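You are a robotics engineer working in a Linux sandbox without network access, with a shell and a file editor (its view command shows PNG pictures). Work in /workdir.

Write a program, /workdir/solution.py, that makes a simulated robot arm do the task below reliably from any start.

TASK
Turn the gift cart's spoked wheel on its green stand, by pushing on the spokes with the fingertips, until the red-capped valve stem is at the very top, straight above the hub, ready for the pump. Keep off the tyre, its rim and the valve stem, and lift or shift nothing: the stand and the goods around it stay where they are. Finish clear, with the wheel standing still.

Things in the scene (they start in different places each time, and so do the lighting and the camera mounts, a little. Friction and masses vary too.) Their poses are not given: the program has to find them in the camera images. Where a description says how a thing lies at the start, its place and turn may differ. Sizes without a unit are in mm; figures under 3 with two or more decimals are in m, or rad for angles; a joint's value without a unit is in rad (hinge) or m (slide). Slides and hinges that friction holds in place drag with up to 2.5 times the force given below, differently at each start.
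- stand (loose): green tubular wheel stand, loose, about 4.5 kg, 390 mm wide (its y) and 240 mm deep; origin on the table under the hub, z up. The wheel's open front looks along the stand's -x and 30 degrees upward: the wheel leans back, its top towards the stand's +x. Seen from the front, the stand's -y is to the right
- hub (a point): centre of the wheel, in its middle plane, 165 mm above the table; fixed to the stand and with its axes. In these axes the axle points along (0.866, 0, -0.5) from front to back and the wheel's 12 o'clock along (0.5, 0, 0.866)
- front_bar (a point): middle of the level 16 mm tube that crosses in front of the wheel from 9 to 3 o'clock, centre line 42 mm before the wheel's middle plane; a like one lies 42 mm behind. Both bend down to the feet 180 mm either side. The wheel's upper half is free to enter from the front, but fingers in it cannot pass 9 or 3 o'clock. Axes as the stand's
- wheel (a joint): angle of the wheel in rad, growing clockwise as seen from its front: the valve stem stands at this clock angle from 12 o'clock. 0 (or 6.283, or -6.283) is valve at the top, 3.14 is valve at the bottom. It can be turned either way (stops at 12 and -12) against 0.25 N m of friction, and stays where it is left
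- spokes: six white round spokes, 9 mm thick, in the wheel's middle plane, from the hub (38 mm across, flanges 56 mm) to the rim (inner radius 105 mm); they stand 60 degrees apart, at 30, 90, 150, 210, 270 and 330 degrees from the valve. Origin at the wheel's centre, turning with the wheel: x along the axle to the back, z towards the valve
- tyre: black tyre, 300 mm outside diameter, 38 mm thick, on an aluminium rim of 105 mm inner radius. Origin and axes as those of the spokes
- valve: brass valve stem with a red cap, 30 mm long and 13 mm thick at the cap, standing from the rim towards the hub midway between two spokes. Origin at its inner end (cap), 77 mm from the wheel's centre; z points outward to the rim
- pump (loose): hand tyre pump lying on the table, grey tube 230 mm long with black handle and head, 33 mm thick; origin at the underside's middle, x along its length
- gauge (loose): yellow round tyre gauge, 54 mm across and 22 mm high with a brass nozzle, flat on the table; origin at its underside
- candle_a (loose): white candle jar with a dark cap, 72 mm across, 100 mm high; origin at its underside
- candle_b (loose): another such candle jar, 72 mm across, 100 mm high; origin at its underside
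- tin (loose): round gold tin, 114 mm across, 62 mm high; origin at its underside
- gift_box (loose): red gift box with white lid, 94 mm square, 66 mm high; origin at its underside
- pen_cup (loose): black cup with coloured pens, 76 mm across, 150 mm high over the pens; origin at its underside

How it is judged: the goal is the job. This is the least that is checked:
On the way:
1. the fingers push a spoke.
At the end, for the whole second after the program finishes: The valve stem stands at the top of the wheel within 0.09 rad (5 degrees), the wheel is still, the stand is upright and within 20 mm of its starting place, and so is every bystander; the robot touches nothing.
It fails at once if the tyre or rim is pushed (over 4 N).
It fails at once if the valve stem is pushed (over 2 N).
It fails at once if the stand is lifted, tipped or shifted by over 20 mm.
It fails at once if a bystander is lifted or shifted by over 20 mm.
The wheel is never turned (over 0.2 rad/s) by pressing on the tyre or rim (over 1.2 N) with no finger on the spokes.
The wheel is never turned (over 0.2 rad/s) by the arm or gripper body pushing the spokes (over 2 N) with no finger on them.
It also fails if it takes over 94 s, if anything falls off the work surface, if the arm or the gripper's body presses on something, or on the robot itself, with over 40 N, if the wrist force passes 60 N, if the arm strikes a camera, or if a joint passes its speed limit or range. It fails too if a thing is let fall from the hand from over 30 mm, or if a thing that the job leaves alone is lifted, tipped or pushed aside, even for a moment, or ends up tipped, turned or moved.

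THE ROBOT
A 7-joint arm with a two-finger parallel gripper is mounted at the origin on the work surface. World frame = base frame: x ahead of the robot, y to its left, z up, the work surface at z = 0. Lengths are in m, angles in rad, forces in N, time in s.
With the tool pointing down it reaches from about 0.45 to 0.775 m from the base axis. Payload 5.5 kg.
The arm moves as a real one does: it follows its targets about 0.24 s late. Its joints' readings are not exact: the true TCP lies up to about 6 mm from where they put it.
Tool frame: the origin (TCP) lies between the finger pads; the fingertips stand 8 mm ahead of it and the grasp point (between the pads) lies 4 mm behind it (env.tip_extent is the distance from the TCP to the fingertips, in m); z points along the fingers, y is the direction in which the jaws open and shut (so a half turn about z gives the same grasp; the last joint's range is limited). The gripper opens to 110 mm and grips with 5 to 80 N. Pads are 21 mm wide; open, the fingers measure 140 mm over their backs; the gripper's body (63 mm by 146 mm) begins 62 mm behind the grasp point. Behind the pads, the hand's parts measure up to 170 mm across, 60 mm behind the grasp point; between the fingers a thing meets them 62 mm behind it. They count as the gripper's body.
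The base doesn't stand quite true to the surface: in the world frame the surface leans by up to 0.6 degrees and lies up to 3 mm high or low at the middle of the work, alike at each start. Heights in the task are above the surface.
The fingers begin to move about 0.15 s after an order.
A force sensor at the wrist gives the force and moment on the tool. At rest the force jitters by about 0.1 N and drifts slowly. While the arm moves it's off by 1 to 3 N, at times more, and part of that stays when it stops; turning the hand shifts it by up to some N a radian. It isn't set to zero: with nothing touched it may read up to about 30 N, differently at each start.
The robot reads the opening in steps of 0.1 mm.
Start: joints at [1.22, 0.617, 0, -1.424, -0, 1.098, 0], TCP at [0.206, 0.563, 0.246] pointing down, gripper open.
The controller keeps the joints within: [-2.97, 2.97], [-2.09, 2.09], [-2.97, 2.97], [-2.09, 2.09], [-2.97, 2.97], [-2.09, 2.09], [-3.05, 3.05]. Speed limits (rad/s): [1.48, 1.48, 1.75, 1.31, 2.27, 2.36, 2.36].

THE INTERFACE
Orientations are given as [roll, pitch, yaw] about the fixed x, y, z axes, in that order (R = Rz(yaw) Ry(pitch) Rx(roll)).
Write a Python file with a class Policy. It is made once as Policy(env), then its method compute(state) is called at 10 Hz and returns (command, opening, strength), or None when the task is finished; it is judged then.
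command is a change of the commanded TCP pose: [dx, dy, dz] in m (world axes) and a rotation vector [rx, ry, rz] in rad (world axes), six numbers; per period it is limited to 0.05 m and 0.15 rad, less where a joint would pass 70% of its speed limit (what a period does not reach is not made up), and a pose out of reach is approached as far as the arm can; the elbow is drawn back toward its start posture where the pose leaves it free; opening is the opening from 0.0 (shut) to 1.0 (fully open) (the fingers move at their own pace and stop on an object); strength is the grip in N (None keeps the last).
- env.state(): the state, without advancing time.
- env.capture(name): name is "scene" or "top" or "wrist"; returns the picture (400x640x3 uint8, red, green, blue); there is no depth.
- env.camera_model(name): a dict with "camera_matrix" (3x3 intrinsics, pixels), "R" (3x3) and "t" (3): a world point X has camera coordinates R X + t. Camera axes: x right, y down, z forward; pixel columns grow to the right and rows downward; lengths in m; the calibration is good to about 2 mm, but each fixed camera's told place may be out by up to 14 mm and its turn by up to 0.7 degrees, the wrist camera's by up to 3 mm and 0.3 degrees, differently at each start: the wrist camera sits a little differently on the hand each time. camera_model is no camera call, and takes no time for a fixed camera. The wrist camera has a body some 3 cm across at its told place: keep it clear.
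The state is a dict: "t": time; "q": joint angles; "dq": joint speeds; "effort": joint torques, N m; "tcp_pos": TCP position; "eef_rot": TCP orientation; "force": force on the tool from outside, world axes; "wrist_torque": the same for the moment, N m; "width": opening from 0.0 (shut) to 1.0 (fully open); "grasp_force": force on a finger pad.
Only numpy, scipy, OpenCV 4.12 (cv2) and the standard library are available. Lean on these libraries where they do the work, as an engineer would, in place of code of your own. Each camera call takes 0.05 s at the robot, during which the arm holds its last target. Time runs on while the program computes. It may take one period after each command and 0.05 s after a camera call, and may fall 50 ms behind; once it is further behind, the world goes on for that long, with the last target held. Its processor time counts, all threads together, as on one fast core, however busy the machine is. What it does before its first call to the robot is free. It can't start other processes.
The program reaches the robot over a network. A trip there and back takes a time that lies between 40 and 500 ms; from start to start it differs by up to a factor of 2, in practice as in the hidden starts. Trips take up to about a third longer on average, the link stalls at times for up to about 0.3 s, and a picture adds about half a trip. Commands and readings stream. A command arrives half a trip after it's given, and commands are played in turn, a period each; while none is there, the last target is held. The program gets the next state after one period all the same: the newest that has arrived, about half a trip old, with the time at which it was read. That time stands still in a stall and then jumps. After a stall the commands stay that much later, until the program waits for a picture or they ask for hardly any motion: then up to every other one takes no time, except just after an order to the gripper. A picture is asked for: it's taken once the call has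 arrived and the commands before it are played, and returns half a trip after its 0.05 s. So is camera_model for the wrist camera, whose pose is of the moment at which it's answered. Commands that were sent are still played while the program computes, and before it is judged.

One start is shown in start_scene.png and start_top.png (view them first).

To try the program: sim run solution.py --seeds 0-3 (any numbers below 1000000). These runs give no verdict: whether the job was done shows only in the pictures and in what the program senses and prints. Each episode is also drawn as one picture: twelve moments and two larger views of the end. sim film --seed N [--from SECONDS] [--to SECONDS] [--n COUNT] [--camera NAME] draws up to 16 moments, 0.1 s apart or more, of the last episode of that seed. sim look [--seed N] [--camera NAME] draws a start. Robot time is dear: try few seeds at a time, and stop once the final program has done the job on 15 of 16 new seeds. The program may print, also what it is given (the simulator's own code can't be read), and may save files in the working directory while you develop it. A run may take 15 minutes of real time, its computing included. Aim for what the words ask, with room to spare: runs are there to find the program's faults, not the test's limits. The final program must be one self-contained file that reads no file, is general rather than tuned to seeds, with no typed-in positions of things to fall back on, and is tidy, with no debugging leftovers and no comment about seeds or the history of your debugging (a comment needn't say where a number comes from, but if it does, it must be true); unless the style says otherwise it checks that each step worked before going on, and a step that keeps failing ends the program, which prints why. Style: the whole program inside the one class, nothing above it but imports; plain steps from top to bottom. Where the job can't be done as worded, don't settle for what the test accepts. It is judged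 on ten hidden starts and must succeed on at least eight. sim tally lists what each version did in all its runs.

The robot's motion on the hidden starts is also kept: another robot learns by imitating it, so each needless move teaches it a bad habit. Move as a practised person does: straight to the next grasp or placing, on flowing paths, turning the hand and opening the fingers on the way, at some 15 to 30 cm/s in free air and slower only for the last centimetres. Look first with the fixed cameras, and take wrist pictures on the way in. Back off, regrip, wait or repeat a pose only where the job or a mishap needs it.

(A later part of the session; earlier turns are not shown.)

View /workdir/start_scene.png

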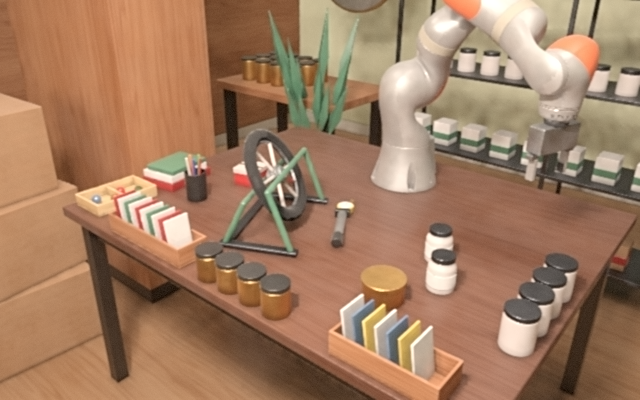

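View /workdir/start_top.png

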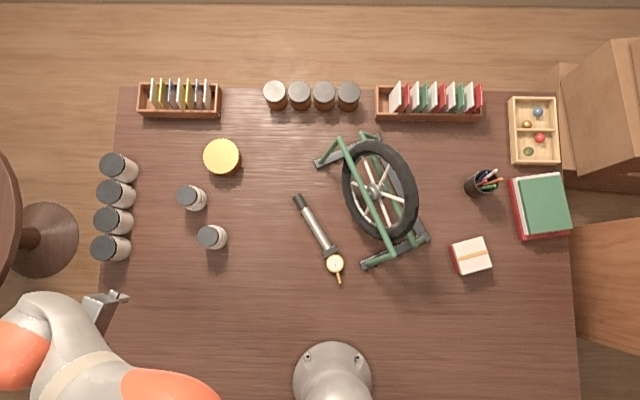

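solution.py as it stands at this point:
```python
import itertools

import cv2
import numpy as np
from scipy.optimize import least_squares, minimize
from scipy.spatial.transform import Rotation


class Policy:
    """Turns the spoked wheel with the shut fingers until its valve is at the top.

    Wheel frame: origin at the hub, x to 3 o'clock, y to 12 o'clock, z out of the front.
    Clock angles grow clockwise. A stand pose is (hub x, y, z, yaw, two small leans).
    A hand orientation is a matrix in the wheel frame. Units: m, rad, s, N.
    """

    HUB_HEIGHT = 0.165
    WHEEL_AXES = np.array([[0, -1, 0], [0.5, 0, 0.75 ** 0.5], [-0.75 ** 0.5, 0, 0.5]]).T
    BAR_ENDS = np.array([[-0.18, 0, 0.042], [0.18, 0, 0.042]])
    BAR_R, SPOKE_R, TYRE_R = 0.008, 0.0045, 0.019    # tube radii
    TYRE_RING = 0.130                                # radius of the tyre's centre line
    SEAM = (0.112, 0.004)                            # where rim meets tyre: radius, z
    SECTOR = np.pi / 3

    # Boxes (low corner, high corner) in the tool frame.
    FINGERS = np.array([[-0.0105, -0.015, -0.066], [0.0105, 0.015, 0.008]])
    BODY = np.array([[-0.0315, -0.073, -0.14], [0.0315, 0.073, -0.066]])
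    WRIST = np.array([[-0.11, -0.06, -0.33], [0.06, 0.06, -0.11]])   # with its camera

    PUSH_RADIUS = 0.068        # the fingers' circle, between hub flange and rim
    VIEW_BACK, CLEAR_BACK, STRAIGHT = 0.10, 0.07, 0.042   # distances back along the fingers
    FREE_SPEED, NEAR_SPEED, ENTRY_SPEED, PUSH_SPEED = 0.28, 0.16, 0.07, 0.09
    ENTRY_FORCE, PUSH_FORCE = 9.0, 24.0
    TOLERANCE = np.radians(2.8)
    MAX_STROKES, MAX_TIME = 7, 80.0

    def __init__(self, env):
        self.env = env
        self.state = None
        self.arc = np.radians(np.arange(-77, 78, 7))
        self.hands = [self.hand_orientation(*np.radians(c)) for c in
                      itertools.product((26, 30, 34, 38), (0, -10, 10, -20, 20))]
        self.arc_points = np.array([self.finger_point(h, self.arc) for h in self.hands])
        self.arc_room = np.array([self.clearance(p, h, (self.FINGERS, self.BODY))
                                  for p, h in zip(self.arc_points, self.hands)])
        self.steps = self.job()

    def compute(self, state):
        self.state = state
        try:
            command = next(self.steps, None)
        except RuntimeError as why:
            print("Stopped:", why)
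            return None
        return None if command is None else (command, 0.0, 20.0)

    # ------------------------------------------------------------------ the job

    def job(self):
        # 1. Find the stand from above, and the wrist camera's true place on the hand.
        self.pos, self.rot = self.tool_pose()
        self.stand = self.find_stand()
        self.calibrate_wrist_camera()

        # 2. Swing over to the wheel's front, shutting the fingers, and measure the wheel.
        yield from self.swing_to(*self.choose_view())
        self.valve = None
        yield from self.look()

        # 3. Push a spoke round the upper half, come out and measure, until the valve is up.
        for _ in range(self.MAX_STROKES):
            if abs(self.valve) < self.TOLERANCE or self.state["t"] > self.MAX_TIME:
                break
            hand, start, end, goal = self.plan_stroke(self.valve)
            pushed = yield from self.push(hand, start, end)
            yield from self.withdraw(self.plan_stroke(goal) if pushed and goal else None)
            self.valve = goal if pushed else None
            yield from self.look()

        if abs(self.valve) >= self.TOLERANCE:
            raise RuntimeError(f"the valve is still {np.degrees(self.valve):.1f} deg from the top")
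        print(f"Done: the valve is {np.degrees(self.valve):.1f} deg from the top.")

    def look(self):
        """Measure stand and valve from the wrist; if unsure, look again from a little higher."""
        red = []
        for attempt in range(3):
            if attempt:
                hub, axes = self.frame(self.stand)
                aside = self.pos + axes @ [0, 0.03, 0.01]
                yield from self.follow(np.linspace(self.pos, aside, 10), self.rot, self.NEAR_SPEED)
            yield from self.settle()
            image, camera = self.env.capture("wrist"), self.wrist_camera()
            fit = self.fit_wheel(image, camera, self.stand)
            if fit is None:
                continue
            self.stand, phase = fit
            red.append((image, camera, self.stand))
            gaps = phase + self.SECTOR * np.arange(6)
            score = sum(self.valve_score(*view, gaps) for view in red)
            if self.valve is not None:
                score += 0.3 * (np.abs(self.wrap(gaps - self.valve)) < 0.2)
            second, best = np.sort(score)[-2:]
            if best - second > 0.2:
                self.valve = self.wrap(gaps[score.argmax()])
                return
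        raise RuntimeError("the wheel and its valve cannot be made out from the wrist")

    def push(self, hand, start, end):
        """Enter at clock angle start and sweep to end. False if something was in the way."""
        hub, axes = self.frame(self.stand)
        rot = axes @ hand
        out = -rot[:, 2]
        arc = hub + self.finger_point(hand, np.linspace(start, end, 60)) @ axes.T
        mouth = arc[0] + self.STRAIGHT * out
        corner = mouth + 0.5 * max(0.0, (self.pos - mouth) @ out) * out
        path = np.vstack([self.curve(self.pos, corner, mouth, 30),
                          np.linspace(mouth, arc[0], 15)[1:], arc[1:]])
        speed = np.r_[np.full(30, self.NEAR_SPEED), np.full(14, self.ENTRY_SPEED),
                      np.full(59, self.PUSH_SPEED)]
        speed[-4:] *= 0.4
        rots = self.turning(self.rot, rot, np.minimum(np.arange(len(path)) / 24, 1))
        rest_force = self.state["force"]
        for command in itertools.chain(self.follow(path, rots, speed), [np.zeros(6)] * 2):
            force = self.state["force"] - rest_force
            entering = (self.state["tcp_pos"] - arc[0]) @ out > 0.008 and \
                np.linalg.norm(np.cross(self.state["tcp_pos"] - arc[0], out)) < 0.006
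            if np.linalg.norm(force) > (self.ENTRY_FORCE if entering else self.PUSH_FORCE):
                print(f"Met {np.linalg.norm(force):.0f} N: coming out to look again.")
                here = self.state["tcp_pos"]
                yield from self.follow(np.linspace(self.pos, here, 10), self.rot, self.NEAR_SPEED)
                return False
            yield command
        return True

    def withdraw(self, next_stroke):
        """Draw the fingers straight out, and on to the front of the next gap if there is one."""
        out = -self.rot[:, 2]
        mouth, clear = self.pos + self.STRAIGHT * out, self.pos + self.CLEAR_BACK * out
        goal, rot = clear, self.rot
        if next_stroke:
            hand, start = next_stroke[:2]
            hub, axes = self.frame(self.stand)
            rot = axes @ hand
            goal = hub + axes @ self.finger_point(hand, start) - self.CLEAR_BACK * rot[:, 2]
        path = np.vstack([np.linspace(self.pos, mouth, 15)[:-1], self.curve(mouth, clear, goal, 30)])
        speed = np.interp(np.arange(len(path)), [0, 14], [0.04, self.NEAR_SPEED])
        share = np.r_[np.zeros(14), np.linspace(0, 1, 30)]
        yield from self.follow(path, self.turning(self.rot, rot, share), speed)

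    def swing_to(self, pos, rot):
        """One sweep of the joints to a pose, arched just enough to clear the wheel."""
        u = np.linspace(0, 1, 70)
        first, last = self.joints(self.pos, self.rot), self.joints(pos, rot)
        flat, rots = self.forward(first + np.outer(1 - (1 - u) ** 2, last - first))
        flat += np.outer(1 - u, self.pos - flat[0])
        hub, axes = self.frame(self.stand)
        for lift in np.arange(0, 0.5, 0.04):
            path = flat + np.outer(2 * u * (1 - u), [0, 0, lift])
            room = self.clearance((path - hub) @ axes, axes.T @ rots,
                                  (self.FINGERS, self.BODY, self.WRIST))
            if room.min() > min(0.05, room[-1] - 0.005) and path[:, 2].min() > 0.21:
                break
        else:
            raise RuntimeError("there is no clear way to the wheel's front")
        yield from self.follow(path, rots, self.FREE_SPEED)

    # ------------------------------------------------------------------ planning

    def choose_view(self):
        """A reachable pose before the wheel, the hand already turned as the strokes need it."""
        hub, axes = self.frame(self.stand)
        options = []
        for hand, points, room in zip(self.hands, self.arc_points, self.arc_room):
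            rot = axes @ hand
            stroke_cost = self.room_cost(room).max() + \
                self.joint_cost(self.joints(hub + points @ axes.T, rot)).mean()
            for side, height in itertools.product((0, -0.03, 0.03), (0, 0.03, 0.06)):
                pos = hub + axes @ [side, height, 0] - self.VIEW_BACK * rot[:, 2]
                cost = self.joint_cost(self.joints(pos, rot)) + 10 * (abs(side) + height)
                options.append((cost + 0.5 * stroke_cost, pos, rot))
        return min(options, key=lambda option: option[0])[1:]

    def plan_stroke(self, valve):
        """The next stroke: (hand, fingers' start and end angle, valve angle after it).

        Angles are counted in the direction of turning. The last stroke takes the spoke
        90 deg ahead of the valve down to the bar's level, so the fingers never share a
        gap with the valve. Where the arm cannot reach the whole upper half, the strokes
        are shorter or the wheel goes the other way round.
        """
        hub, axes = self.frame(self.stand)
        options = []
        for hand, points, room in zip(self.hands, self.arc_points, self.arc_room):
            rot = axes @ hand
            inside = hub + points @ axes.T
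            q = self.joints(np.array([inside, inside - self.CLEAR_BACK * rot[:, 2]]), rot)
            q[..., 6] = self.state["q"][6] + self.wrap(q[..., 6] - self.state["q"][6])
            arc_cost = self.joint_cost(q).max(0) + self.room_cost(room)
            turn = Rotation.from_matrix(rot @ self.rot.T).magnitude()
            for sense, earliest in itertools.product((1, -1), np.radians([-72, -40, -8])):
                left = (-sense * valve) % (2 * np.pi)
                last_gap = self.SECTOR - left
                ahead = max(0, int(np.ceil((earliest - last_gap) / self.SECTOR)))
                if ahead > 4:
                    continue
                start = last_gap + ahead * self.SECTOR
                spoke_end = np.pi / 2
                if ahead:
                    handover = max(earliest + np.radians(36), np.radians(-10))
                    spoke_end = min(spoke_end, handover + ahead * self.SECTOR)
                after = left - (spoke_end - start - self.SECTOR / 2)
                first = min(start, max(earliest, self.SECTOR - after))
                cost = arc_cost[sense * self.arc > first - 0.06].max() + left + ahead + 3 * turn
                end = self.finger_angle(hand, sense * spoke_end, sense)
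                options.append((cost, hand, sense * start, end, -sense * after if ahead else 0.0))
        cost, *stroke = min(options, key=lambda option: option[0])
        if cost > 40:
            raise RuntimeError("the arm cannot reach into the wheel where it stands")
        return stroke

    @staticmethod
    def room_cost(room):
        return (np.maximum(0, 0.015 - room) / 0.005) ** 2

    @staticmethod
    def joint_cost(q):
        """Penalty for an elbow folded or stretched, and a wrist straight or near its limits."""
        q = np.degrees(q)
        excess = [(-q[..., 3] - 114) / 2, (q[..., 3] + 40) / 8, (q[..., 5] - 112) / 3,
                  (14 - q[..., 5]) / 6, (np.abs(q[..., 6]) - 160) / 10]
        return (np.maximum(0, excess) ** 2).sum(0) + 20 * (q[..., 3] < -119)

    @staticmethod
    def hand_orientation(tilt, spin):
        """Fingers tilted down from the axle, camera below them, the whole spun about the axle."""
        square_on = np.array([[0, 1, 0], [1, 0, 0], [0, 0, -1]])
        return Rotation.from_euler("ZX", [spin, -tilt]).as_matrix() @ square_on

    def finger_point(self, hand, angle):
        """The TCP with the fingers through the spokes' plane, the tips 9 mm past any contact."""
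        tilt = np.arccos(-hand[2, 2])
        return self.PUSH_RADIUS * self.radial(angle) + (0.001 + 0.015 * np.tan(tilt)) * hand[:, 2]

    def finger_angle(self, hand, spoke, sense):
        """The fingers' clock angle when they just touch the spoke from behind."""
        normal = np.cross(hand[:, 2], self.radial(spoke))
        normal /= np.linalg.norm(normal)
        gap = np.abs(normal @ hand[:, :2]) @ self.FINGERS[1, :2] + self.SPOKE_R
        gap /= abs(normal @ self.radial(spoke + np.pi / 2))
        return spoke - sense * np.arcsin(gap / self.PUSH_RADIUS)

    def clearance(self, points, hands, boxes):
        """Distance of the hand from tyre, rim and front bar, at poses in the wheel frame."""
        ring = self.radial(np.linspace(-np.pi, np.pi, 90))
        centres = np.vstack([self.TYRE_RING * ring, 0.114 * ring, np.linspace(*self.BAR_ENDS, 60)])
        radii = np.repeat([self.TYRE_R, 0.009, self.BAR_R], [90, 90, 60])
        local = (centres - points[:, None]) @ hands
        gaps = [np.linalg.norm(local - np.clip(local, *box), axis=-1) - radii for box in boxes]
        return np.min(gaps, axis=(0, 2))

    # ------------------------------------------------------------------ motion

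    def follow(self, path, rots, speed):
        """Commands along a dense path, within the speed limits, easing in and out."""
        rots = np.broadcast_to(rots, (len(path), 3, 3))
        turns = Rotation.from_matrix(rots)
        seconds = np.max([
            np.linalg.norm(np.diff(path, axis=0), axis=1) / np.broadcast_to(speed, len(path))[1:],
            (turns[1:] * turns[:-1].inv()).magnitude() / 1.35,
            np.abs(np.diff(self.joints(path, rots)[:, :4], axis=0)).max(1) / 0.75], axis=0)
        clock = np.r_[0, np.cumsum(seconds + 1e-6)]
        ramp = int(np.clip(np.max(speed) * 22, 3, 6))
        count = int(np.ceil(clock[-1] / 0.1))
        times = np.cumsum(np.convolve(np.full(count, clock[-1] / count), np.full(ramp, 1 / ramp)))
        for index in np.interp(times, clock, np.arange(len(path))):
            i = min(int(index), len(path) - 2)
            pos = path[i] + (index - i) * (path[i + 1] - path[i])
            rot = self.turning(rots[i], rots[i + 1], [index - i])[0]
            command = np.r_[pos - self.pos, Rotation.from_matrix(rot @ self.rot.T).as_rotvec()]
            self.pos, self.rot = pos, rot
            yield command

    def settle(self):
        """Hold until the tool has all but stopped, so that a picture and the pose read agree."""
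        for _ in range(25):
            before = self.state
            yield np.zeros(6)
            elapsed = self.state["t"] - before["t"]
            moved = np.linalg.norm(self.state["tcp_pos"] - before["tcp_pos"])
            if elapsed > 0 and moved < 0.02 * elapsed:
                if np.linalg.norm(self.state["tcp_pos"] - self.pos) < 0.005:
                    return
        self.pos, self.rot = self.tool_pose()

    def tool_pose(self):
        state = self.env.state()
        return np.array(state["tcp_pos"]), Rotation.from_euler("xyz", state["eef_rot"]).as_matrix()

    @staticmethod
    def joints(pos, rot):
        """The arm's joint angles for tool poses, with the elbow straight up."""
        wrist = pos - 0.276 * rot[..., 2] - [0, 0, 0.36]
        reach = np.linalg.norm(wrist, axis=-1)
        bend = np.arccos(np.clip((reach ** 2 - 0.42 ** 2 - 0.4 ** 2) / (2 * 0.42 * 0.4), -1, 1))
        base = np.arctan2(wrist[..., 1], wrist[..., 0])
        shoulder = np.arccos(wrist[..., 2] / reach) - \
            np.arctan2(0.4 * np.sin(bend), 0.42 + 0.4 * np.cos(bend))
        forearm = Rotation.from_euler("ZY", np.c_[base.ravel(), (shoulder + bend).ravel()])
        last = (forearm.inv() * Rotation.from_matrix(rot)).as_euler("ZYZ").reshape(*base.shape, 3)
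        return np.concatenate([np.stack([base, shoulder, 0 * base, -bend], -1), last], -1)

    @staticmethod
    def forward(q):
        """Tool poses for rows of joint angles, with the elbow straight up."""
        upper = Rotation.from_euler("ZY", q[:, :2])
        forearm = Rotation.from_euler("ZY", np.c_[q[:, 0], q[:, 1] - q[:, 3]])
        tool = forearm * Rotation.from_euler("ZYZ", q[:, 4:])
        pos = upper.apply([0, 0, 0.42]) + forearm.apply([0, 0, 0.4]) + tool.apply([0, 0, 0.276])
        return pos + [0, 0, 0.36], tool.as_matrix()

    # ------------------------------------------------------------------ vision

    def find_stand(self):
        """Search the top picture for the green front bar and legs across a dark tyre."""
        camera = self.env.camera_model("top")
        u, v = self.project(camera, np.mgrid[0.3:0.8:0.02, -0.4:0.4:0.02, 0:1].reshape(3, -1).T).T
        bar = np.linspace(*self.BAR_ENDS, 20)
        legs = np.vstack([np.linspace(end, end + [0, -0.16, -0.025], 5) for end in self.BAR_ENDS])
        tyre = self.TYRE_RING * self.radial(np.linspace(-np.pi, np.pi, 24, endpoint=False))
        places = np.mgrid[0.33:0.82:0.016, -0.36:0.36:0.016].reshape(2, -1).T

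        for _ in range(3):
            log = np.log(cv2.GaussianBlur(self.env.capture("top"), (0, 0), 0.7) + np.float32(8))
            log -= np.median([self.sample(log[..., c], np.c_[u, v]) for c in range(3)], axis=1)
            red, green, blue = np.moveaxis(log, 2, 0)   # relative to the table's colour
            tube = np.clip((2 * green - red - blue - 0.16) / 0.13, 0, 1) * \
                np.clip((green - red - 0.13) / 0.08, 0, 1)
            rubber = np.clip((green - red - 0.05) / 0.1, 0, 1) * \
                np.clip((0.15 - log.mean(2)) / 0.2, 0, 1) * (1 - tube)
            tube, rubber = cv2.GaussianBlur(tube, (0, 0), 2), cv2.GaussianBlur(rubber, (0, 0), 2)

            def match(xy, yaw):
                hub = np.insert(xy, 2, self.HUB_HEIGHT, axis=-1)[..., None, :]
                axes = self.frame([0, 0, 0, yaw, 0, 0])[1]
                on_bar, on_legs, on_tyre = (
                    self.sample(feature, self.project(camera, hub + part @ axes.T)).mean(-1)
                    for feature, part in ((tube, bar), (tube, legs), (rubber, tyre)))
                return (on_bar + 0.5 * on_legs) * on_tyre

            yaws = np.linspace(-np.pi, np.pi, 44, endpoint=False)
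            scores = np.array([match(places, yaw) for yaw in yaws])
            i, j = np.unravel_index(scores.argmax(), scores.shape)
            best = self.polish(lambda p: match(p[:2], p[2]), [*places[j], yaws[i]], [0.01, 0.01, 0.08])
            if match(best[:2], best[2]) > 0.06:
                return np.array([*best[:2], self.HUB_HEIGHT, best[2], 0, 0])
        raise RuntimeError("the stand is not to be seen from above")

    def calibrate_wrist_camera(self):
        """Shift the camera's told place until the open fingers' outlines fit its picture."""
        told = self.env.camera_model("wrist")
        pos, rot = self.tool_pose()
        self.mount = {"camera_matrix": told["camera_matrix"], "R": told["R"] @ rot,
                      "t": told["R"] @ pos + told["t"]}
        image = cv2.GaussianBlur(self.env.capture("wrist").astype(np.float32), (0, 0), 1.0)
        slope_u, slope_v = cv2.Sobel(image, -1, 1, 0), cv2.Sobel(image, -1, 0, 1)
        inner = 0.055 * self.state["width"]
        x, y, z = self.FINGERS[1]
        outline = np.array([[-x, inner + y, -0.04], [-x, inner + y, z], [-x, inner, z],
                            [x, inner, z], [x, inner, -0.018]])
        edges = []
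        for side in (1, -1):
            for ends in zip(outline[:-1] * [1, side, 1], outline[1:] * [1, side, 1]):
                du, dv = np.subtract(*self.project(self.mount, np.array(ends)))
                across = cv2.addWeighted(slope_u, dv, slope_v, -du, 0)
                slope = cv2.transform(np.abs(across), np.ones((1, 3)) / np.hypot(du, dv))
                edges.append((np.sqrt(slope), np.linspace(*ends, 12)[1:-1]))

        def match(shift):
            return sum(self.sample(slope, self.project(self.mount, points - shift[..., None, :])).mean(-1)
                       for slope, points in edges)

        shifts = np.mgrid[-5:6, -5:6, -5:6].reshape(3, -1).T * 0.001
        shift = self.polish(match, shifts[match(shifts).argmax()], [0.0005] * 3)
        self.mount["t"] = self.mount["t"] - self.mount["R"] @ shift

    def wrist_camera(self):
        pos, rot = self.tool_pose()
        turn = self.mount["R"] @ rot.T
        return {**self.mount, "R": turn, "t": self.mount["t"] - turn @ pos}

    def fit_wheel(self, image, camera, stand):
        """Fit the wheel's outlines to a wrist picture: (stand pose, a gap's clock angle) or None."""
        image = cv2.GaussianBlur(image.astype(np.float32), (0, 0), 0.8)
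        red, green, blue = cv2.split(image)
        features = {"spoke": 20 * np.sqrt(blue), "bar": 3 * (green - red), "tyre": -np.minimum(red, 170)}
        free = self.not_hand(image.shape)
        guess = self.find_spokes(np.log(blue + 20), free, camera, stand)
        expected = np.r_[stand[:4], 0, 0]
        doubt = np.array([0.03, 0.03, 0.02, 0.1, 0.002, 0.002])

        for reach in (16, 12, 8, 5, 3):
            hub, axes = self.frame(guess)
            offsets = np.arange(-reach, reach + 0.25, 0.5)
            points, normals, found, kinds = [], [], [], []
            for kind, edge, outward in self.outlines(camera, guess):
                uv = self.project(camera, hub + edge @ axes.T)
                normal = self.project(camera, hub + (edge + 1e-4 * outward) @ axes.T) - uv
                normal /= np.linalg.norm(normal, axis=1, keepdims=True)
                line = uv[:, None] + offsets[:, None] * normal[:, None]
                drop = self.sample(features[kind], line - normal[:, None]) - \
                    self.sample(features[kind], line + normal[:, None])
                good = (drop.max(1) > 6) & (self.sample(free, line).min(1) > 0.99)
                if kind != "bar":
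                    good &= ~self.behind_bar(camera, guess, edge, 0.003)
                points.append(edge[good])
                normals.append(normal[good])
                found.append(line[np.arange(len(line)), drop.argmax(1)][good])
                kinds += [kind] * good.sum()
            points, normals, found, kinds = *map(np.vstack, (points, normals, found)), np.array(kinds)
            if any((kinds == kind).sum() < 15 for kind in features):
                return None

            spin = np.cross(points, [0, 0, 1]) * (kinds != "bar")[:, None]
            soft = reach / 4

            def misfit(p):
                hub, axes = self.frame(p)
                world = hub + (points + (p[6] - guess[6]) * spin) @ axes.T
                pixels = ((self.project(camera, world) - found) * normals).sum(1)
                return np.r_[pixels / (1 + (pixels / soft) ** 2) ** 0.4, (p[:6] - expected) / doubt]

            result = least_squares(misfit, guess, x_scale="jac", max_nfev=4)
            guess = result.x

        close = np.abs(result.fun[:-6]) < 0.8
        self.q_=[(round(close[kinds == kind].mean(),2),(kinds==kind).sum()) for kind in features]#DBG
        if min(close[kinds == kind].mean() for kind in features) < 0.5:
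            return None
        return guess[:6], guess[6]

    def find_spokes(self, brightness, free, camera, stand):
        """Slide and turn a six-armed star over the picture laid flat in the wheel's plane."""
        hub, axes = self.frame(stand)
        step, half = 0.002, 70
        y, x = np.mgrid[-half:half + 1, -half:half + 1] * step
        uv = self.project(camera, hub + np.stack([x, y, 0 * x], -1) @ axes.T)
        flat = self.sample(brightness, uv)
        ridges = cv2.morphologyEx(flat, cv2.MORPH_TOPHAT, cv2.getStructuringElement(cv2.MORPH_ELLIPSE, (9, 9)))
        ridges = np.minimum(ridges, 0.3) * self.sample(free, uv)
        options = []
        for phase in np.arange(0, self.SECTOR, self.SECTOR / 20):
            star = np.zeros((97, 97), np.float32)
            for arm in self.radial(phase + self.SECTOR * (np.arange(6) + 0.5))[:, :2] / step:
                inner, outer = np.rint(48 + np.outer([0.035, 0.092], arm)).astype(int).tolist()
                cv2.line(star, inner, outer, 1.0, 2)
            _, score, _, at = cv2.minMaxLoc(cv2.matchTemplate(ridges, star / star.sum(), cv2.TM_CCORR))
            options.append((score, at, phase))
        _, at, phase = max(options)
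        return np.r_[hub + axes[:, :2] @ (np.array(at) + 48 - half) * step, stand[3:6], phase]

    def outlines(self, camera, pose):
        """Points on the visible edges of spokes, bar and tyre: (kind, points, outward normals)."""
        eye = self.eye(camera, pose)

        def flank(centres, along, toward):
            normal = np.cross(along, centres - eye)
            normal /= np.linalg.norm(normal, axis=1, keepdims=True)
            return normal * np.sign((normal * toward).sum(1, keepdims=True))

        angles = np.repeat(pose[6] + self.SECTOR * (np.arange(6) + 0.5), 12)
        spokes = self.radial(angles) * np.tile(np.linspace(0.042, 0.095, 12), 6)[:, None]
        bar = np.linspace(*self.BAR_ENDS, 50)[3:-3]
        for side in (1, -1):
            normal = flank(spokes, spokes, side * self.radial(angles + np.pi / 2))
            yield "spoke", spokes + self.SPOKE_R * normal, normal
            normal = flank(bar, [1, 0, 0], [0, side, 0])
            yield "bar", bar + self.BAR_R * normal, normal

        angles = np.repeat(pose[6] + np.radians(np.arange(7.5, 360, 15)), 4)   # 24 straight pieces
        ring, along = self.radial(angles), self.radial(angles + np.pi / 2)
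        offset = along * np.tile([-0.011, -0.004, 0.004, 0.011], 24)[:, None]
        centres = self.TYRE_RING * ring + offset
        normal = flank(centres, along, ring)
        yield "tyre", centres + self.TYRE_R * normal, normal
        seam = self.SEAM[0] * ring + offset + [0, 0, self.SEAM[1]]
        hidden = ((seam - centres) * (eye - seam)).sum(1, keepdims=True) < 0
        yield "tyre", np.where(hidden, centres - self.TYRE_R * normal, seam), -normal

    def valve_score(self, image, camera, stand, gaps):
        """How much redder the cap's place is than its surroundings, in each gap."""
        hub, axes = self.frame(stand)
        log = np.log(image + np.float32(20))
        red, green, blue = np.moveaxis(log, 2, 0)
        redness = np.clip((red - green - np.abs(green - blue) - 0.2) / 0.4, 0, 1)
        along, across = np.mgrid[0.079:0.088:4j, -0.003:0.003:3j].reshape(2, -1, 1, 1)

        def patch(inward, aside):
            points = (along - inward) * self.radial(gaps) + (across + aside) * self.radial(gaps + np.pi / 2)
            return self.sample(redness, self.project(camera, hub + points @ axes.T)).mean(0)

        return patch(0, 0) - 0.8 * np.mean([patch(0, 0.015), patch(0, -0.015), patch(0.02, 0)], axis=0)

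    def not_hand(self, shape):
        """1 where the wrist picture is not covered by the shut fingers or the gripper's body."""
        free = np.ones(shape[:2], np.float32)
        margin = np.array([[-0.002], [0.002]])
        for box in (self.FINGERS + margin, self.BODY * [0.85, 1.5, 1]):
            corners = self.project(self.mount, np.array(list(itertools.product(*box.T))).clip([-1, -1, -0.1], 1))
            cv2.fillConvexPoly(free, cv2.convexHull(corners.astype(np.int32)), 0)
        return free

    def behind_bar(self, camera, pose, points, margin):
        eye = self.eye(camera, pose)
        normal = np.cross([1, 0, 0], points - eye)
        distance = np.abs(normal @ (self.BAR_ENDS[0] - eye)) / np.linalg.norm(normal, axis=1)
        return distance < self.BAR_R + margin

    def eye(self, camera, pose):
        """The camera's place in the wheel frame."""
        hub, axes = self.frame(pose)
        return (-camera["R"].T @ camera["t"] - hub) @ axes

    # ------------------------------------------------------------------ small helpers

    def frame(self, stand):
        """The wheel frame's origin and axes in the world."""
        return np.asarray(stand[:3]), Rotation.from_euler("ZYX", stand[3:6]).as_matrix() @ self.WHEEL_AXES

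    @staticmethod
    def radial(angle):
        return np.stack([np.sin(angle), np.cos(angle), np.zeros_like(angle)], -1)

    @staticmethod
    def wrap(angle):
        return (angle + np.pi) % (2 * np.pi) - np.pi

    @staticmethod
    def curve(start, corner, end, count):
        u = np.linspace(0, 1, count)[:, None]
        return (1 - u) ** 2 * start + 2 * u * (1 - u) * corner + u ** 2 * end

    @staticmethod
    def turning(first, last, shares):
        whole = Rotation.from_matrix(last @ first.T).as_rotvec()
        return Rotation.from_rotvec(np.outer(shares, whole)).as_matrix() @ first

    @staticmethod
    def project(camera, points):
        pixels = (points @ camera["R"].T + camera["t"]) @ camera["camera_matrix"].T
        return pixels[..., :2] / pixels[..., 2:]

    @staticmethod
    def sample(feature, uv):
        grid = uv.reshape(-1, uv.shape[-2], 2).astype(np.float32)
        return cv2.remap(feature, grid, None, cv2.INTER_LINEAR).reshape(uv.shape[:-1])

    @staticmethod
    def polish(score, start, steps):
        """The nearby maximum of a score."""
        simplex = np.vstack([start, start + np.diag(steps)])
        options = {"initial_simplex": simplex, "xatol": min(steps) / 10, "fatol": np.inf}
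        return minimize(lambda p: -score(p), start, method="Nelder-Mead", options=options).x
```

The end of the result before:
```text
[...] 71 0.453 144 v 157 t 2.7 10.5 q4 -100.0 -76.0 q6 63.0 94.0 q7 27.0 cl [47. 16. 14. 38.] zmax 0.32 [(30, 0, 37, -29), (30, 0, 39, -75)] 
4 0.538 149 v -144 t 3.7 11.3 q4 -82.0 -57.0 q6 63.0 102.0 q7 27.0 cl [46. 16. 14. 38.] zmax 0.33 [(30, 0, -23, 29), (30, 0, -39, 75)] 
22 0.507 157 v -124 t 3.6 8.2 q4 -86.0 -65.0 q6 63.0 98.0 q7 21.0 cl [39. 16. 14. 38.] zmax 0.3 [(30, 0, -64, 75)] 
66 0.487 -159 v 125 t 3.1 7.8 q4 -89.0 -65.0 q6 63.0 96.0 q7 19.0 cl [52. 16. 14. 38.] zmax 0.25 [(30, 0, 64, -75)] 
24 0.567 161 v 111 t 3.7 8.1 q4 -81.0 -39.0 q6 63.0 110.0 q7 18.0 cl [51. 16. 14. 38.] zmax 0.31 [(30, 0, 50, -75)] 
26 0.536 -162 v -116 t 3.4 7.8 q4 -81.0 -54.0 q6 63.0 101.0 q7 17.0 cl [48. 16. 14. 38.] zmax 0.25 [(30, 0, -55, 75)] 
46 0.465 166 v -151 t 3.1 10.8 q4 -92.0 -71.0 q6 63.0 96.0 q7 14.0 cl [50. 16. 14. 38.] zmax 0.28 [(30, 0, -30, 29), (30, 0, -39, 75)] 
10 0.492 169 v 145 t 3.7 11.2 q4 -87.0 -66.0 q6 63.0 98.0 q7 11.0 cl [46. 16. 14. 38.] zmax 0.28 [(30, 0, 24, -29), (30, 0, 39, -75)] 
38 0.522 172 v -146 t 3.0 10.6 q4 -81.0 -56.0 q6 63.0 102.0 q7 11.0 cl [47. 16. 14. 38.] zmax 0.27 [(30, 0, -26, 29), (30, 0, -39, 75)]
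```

```bash
cd /workdir; sed -i 's/(26, 30, 34, 38)/(27, 30, 34, 38)/; s/(-q\[..., 3\] - 114) \/ 2/(-q[..., 3] - 115) \/ 2/; s/.max() + left + ahead + 3 \* turn/.max() + 2 * (left + ahead) + 3 * turn/; /#DBG/d' solution.py
cat > dev/tail.py <<'E'

import pickle
Base=Policy
class Policy(Base):
    def __init__(s,env):
        s.log=[];s.pics=[];s.cal=None;super().__init__(env)
    def compute(s,st):
        r=super().compute(st);s.log.append((st,s.pos.copy(),s.rot.copy()))
        if r is None: pickle.dump(dict(log=s.log,pics=s.pics,mount=s.mount,coarse=s.coarse),open('dev/r_%d_%d.pkl'%(s.coarse[0]*1e3,np.degrees(s.coarse[3])),'wb'))
        return r
    def find_stand(s):
        s.coarse=super().find_stand();print('coarse',s.coarse[:4].round(3),'file r_%d_%d'%(s.coarse[0]*1e3,np.degrees(s.coarse[3])));return s.coarse
    def calibrate_wrist_camera(s):
        super().calibrate_wrist_camera();print('mount',(-s.mount['R'].T@s.mount['t']*1e3-[-83.9,18.1,-129.6]).round(1))
    def fit_wheel(s,im,c,st):
        r=super().fit_wheel(im,c,st);s.pics.append((im,c,st,r))
        print('t %.1f'%s.state['t'],'fit',None if r is None else ((r[0][:3]*1e3).round(1),np.degrees(r[0][3:]).round(1),np.degrees(r[1]).round(1),s.valve_score(im,c,r[0],r[1]+np.arange(6)*np.pi/3).round(1)));return r
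    def push(s,h,a,b):
        print('push valve %.1f tilt %.0f spin %.0f %.0f -> %.0f'%tuple(np.degrees([s.valve,np.arccos(-h[2,2]),np.arcsin(h[1,1]),a,b])));return (yield from super().push(h,a,b))
E
cat solution.py dev/tail.py > dev/try.py; sim run dev/try.py --seeds 2-3
```

```text
seed 2: ran (14.32 s, 0.48 s of it while the program computed)
  peaks (forces smoothed over 0.04 s; joint_speed as a share of its limit): {'wrist_N': 9.04, 'joint_speed': 0.4}
  printed:
    coarse [ 0.602  0.005  0.165 -1.558] file r_602_-89
    mount [-2.2  0.8 -0.1]
    t 3.8 fit (array([593.8,   0.8, 165.8]), array([-90. ,   0.1,   0.1]), np.float64(15.2), array([-0.2, -0.3,  0. ,  0.9,  0. ,  0. ], dtype=float32))
    push valve -164.8 tilt 27 spin 0 -45 -> 30
    t 8.3 fit (array([591.7,   1.4, 165. ]), array([-89.9,   0. ,   0.1]), np.float64(16.3), array([-0.3,  0. ,  0. ,  0. , -0. ,  0. ], dtype=float32))
    push valve -103.7 tilt 27 spin 0 -44 -> 76
    t 12.8 fit (array([585.2,   3.5, 166.4]), array([-89.8,  -0. ,   0.1]), np.float64(58.3), array([-0. ,  0. ,  0. ,  0. , -0.1,  0.7], dtype=float32))
    Done: the valve is -1.7 deg from the top.
seed 3: ran (10.89 s, 0.3 s of it while the program computed)
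  peaks (forces smoothed over 0.04 s; joint_speed as a share of its limit): {'wrist_N': 9.89, 'joint_speed': 0.43}
  printed:
    coarse [ 0.629 -0.085  0.165 -0.165] file r_628_-9
    mount [0.4 0.4 1.5]
    t 4.3 fit (array([631.4, -78.3, 165.8]), array([-9.5, -0.1, -0.1]), np.float64(55.2), array([-0.3,  1. ,  0. , -0. ,  0. ,  0. ], dtype=float32))
    push valve 115.2 tilt 27 spin 10 55 -> -74
    t 9.3 fit (array([631.1, -77.5, 165.9]), array([-9.5, -0.1, -0. ]), np.float64(2.6), array([ 0.9, -0.2,  0. ,  0. ,  0. ,  0. ], dtype=float32))
    Done: the valve is 2.6 deg from the top.
seed 2 drawn, picture: /workdir/pics/film_5_2.png
seed 3 drawn, picture: /workdir/pics/film_5_3.png
2 run
```

```bash
cd /workdir; cat > dev/plot.py <<'E'
import sys;sys.path[:0]=['.','dev']
import numpy as np,pickle,cv2
from solution import Policy
np.set_printoptions(suppress=True,precision=1,linewidth=200)
P=Policy(None);rows=[]
for f in sys.argv[1:]:
    d=pickle.load(open(f'dev/{f}.pkl','rb'));hub,ax=P.frame(d['pics'][0][3][0]);print(f);f0=None
    for st,p,R in d['log']:
        a=(st['tcp_pos']-hub)@ax*1e3;b=(p-hub)@ax*1e3
        if a[2]<70 and np.hypot(a[0],a[1])<130:
            if f0 is None: f0=st['force']
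            print(round(st['t'],1),a,b,'F',(st['force']-f0)@ax,round(st['width'],3))
    ims=[p[0][...,::-1] for p in d['pics']][:3];rows.append(np.hstack(ims+[0*ims[0]]*(3-len(ims))))
cv2.imwrite('dev/o.png',np.vstack(rows))
E
python3 dev/plot.py r_602_-89 r_628_-9
```

View /workdir/dev/o.png

View /workdir/pics/film_5_2.png

```text
r_602_-89
4.6 [-29.9  57.6  66.6] [-48.   60.4  24. ] F [0. 0. 0.] 0.004
4.7 [-37.3  61.3  54.6] [-48.   57.3  17.8] F [-0.1  1.7  0.3] 0.004
4.8 [-42.6  62.3  42.2] [-48.   54.1  11.6] F [-0.5  0.8 -0.9] 0.004
4.9 [-45.5  61.2  32.2] [-48.   50.9   5.4] F [ 0.3  0.6 -1.1] 0.004
5.0 [-46.9  58.9  24.1] [-48.   47.8  -0.8] F [ 1.3  0.6 -1.3] 0.004
5.1 [-47.5  56.2  17. ] [-48.   44.6  -7. ] F [ 0.8  0.1 -1.1] 0.004
5.2 [-47.8  53.2  10.4] [-42.   49.6  -7.7] F [ 1.1  0.3 -1.3] 0.004
5.3 [-47.9  50.1   4. ] [-34.6  54.6  -7.7] F [ 0.3  0.4 -0.6] 0.004
5.4 [-47.1  48.2  -1.1] [-26.6  58.7  -7.7] F [ 0.2 -0.8 -1.1] 0.004
5.5 [-44.   49.1  -4.6] [-18.1  61.6  -7.7] F [ 0.5 -0.2 -1.4] 0.004
5.6 [-38.3  52.3  -6.3] [-9.4 63.4 -7.7] F [ 0.9  0.  -0.4] 0.004
5.7 [-31.9  55.5  -6.8] [-0.4 64.1 -7.7] F [-3.5 -5.6 -0.3] 0.004
5.8 [-24.2  58.7  -7.1] [ 8.5 63.5 -7.7] F [-4.2 -3.6 -0.5] 0.004
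5.9 [-16.1  61.1  -7.3] [17.3 61.8 -7.7] F [-6.5 -5.1 -2.6] 0.004
6.0 [-7.6 62.5 -7.3] [25.8 59.  -7.7] F [-6.1 -4.3 -1.7] 0.004
6.1 [ 1.2 62.9 -7.4] [30.6 56.8 -7.7] F [-6.1 -2.2 -0.8] 0.004
6.2 [ 9.9 62.  -7.4] [32.7 55.7 -7.7] F [-7.3 -1.8 -1.9] 0.004
6.3 [18.  60.4 -7.5] [33.8 55.1 -7.7] F [-6.5 -0.4 -3.4] 0.004
6.4 [24.3 58.5 -7.5] [33.8 55.1 -7.7] F [-7.1 -0.8 -3. ] 0.004
6.5 [28.5 57.1 -7.6] [33.8 55.1 -7.7] F [-6.2 -0.4 -2.7] 0.004
6.6 [31.  56.1 -7.6] [33.8 55.8 -6.4] F [-6.6 -0.2 -3. ] 0.004
6.7 [32.3 55.6 -7.6] [33.8 57.2 -3.5] F [-5.9  0.3 -3.1] 0.004
6.8 [32.9 55.5 -7.5] [33.8 60.   1.9] F [-6.4  0.3 -4.4] 0.004
6.9 [33.3 55.9 -6.7] [33.8 63.6  9. ] F [-4.9  0.8 -7.4] 0.004
7.0 [33.6 57.1 -4.7] [33.8 68.3 18.2] F [-3.   1.5 -8.5] 0.004
7.1 [33.7 59.1 -0.8] [33.8 74.4 30.1] F [-2.4  1.4 -8. ] 0.004
7.2 [33.7 61.8  5.3] [27.6 79.8 41.8] F [ 0.2  0.1 -1. ] 0.004
7.3 [33.7 65.7 13.2] [14.7 81.9 48.3] F [ 0.9  1.3 -1.4] 0.004
7.4 [32.8 70.2 22. ] [ 0.3 82.4 51.7] F [ 1.7  0.4 -0.6] 0.004
7.5 [28.2 75.3 32.8] [-14.3  82.   53.5] F [ 1.4  0.9 -0.6] 0.004
7.6 [19.7 78.7 40.9] [-29.   81.1  54.4] F [1.  1.2 0. ] 0.004
7.7 [ 8.2 80.6 46.7] [-38.8  80.4  54.6] F [ 0.6  0.9 -0.1] 0.004
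7.8 [-4.9 81.4 50.5] [-43.7  79.9  54.7] F [ 1.9  0.1 -0.4] 0.004
7.9 [-18.1  81.3  52.7] [-43.7  79.9  54.7] F [ 1.5  0.6 -0.7] 0.004
8.0 [-29.1  80.9  53.8] [-43.7  79.9  54.7] F [ 0.3  0.8 -0.9] 0.004
8.1 [-36.4  80.5  54.2] [-43.7  79.9  54.7] F [ 0.4  0.7 -0. ] 0.004
8.2 [-40.3  80.2  54.5] [-43.7  79.9  54.7] F [ 0.3  0.6 -1.1] 0.004
8.3 [-42.2  80.   54.6] [-44.   76.6  50.7] F [ 0.8  0.2 -0.7] 0.004
8.6 [-43.6  80.   54.7] [-44.5  70.5  42.4] F [ 0.7  0.3 -0.9] 0.004
8.7 [-43.8  79.4  54.1] [-44.8  63.1  29.6] F [ 0.7  0.7 -0.6] 0.004
8.8 [-44.   77.3  51.4] [-44.8  60.   23.5] F [0.7 1.4 0.2] 0.004
8.9 [-44.4  73.1  45.4] [-44.8  56.9  17.5] F [0.9 1.  0.2] 0.004
9.0 [-44.6  68.   37.2] [-44.8  53.9  11.4] F [ 1.7  0.6 -0.9] 0.004
9.1 [-44.8  63.6  29.6] [-44.8  50.8   5.4] F [ 0.9  0.4 -1.4] 0.004
9.2 [-44.8  59.8  22.7] [-44.8  47.7  -0.7] F [ 0.2 -0.5 -0.8] 0.004
9.3 [-44.9  56.4  16.3] [-44.8  44.6  -6.7] F [ 0.4  0.4 -0.7] 0.004
9.4 [-44.9  53.5  10.6] [-39.   49.3  -7.5] F [ 0.9  0.8 -0.6] 0.004
9.5 [-44.9  50.1   4. ] [-31.7  54.1  -7.5] F [ 0.3  0.1 -1.1] 0.004
9.6 [-43.9  48.1  -1.4] [-23.9  57.9  -7.5] F [ 0.1 -0.4 -1.8] 0.004
9.7 [-41.   48.9  -4.4] [-15.6  60.7  -7.5] F [-0.3 -0.2 -1.5] 0.004
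9.8 [-35.4  51.9  -6.1] [-7.1 62.5 -7.5] F [ 0.5  0.4 -1.5] 0.004
9.9 [-29.1  54.9  -6.6] [ 1.6 63.1 -7.5] F [-3.8 -5.9 -0.2] 0.004
10.0 [-21.6  57.9  -6.9] [10.3 62.6 -7.6] F [-3.7 -4.2  0.4] 0.004
10.1 [-13.7  60.2  -7.1] [18.9 61.  -7.6] F [-7.4 -5.1 -1.6] 0.004
10.2 [-5.4 61.6 -7.2] [27.2 58.3 -7.6] F [-6.4 -4.  -2.4] 0.004
10.3 [ 3.2 61.9 -7.3] [35.1 54.6 -7.6] F [-7.4 -2.7 -1.9] 0.004
10.4 [10.9 61.2 -7.3] [42.4 49.9 -7.7] F [-6.9 -2.1 -1.8] 0.004
10.5 [20.  59.3 -7.3] [49.1 44.3 -7.7] F [-7.3 -1.4 -2.3] 0.004
10.6 [28.  56.5 -7.4] [55.  37.9 -7.7] F [-7.1  0.  -3. ] 0.004
10.7 [35.7 52.5 -7.5] [60.  30.7 -7.7] F [-8.   0.3 -1.3] 0.004
10.8 [42.7 47.7 -7.5] [64.1 23.  -7.8] F [-7.3  2.  -2.3] 0.004
10.9 [49.2 42.  -7.6] [65.9 18.6 -7.8] F [-5.4  4.3 -0.8] 0.004
11.0 [54.8 35.5 -7.6] [67.  15.3 -7.8] F [-6.3  3.7 -2.1] 0.004
11.1 [59.4 29.  -7.7] [67.7 13.1 -7.8] F [-4.4  3.5 -2.1] 0.004
11.2 [62.7 23.5 -7.7] [68.  11.9 -7.8] F [-4.1  4.4 -2.1] 0.004
11.3 [64.8 19.2 -7.7] [68.  11.9 -7.8] F [-7.1  8.8 -4.8] 0.004
11.4 [66.2 16.1 -7.8] [68.  11.9 -7.8] F [-4.4  4.4 -3.7] 0.004
11.5 [67.  14.1 -7.8] [68.  12.6 -6.5] F [-3.8  4.4 -2.9] 0.004
11.6 [67.4 13.1 -7.8] [68.  14.  -3.6] F [-4.3  4.4 -2.7] 0.004
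11.7 [67.5 12.8 -7.7] [68.  16.7  1.6] F [-4.7  4.5 -5.5] 0.004
11.8 [67.9 13.  -7. ] [68.  20.2  8.5] F [-0.7  3.5 -8. ] 0.004
11.9 [68.2 14.  -4.9] [68.  24.7 17.3] F [ 0.8  3.4 -8.6] 0.004
12.0 [68.2 15.9 -1.1] [68.1 30.5 28.8] F [ 1.1  3.7 -8.3] 0.004
12.1 [68.  18.5  4.7] [68.1 37.1 41.7] F [ 1.  -0.3 -0.7] 0.004
12.2 [67.9 22.2 12.5] [68.1 41.4 50.3] F [ 0.1  0.6 -1.6] 0.004
12.3 [67.9 27.1 22.1] [68.1 43.6 54.6] F [ 0.6  0.5 -1.7] 0.004
12.4 [67.8 32.4 32.7] [68.1 43.6 54.6] F [ 0.7  0.5 -0.2] 0.004
12.5 [67.8 37.1 41.9] [68.1 43.6 54.6] F [ 0.4  1.  -1.1] 0.004
12.6 [67.9 40.4 48.3] [68.1 43.6 54.6] F [ 0.8  0.6 -0.7] 0.004
12.7 [68.  42.1 51.7] [68.1 43.6 54.6] F [ 0.8  1.  -0.4] 0.004
12.8 [68.1 42.9 53.3] [68.1 43.6 54.6] F [ 0.7  0.4 -0.3] 0.004
r_628_-9
5.1 [25.1 55.4 66.7] [53.6 51.4 25. ] F [0. 0. 0.] 0.004
5.2 [35.2 56.8 56.3] [54.2 48.2 18.8] F [ 1.8  1.1 -0. ] 0.004
5.3 [43.7 56.1 44.9] [54.7 45.1 12.5] F [ 1.2 -0.1 -0.4] 0.004
5.4 [48.8 53.9 34.8] [55.3 42.   6.3] F [ 0.8  0.1 -0.5] 0.004
5.5 [51.7 51.  26.4] [55.8 38.9  0.1] F [ 0.3 -1.  -1.6] 0.004
5.6 [53.3 48.  19.1] [56.4 35.8 -6.1] F [ 0.6 -0.3 -0.5] 0.004
5.7 [54.4 45.  12.4] [52.4 40.3 -7.7] F [-0.2 -0.3  0.1] 0.004
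5.8 [55.1 41.9  6. ] [46.2 46.7 -7.7] F [ 0.6 -0.8 -0.1] 0.004
5.9 [55.4 39.5  0.2] [39.1 52.2 -7.7] F [ 0.1 -1.3 -1. ] 0.004
6.0 [53.7 40.  -3.7] [31.4 56.8 -7.7] F [ 1.2 -1.  -0.4] 0.004
6.1 [49.8 43.2 -5.9] [23.1 60.3 -7.7] F [ 1.3 -0.9 -0.7] 0.004
6.2 [44.9 46.9 -6.7] [14.5 62.7 -7.7] F [ 4.2 -8.2  4.2] 0.004
6.3 [38.1 51.4 -7.2] [ 5.6 63.9 -7.7] F [ 4.2 -8.   1.8] 0.004
6.4 [30.7 55.5 -7.5] [-3.4 64.  -7.7] F [ 4.9 -7.2 -0.1] 0.004
6.5 [22.6 58.8 -7.6] [-12.3  62.9  -7.7] F [ 5.2 -6.2  0.5] 0.004
6.6 [14.2 61.1 -7.7] [-21.   60.6  -7.7] F [ 5.2 -4.8 -0. ] 0.004
6.7 [ 5.6 62.2 -7.7] [-29.3  57.2  -7.7] F [ 8.5 -6.  -1.6] 0.004
6.8 [-3.1 62.2 -7.7] [-37.   52.7  -7.7] F [ 8.6 -5.2 -2. ] 0.004
6.9 [-12.   61.1  -7.8] [-44.2  47.3  -7.7] F [ 9.5 -3.6 -1. ] 0.004
7.0 [-20.4  58.8  -7.8] [-50.5  40.9  -7.7] F [10.  -2.2 -2.4] 0.004
7.1 [-28.6  55.5  -7.8] [-55.9  33.8  -7.7] F [ 9.  -1.6 -3.5] 0.004
7.2 [-36.2  51.1  -7.9] [-60.4  26.   -7.7] F [ 8.9 -0.1 -3.4] 0.004
7.3 [-43.2  45.7  -7.9] [-62.1  22.1  -7.7] F [ 8.8  1.5 -2.9] 0.004
7.4 [-49.5  39.5  -7.9] [-63.4  18.8  -7.7] F [ 8.4  1.9 -3.3] 0.004
7.5 [-54.7  32.9  -7.9] [-64.2  16.5  -7.7] F [ 6.7  2.2 -3.4] 0.004
7.6 [-58.4  27.5  -7.9] [-64.5  15.4  -7.7] F [ 6.6  2.6 -2.6] 0.004
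7.7 [-60.8  23.2  -7.9] [-64.5  15.4  -7.7] F [ 6.5  3.  -2.5] 0.004
7.8 [-62.3  19.9  -7.8] [-64.5  15.4  -7.7] F [ 6.3  3.  -2.5] 0.004
7.9 [-63.3  17.8  -7.8] [-64.7  16.   -6.4] F [ 5.7  3.1 -2.3] 0.004
8.0 [-63.7  16.7  -7.8] [-64.9  17.5  -3.6] F [ 5.8  3.3 -2.6] 0.004
8.1 [-64.   16.2  -7.7] [-65.4  20.1   1.7] F [ 5.7  3.3 -3.6] 0.004
8.2 [-64.1  16.4  -6.9] [-66.   23.5   8.5] F [ 4.6  2.  -7.5] 0.004
8.3 [-64.6  17.2  -5.1] [-66.8  28.   17.4] F [ 1.4  1.2 -7.9] 0.004
8.4 [-65.1  18.8  -1.4] [-67.8  33.7  28.9] F [ 0.3  0.2 -3.4] 0.004
8.5 [-65.5  21.3   3.9] [-68.9  40.2  41.8] F [ 0.5 -0.9 -1.4] 0.004
8.6 [-66.2  24.9  11.1] [-69.7  44.5  50.4] F [-0.2 -1.  -0.7] 0.004
8.7 [-67.1  29.7  20.4] [-70.1  46.7  54.7] F [ 0.  -1.2 -1.2] 0.004
8.8 [-68.   35.1  31. ] [-70.1  46.7  54.7] F [-0.1 -1.   0.1] 0.004
8.9 [-68.9  40.   40.5] [-70.1  46.7  54.7] F [ 0.4 -0.2 -0.6] 0.004
9.0 [-69.5  43.4  47.4] [-70.1  46.7  54.7] F [-0.7 -0.3  0.1] 0.004
9.1 [-69.8  45.2  51.3] [-70.1  46.7  54.7] F [ 0.3 -0.4 -0.4] 0.004
9.2 [-70.   46.   53.1] [-70.1  46.7  54.7] F [ 0.2 -0.6 -0.2] 0.004
9.3 [-70.   46.4  54. ] [-70.1  46.7  54.7] F [ 0.3 -0.6 -0.1] 0.004
```

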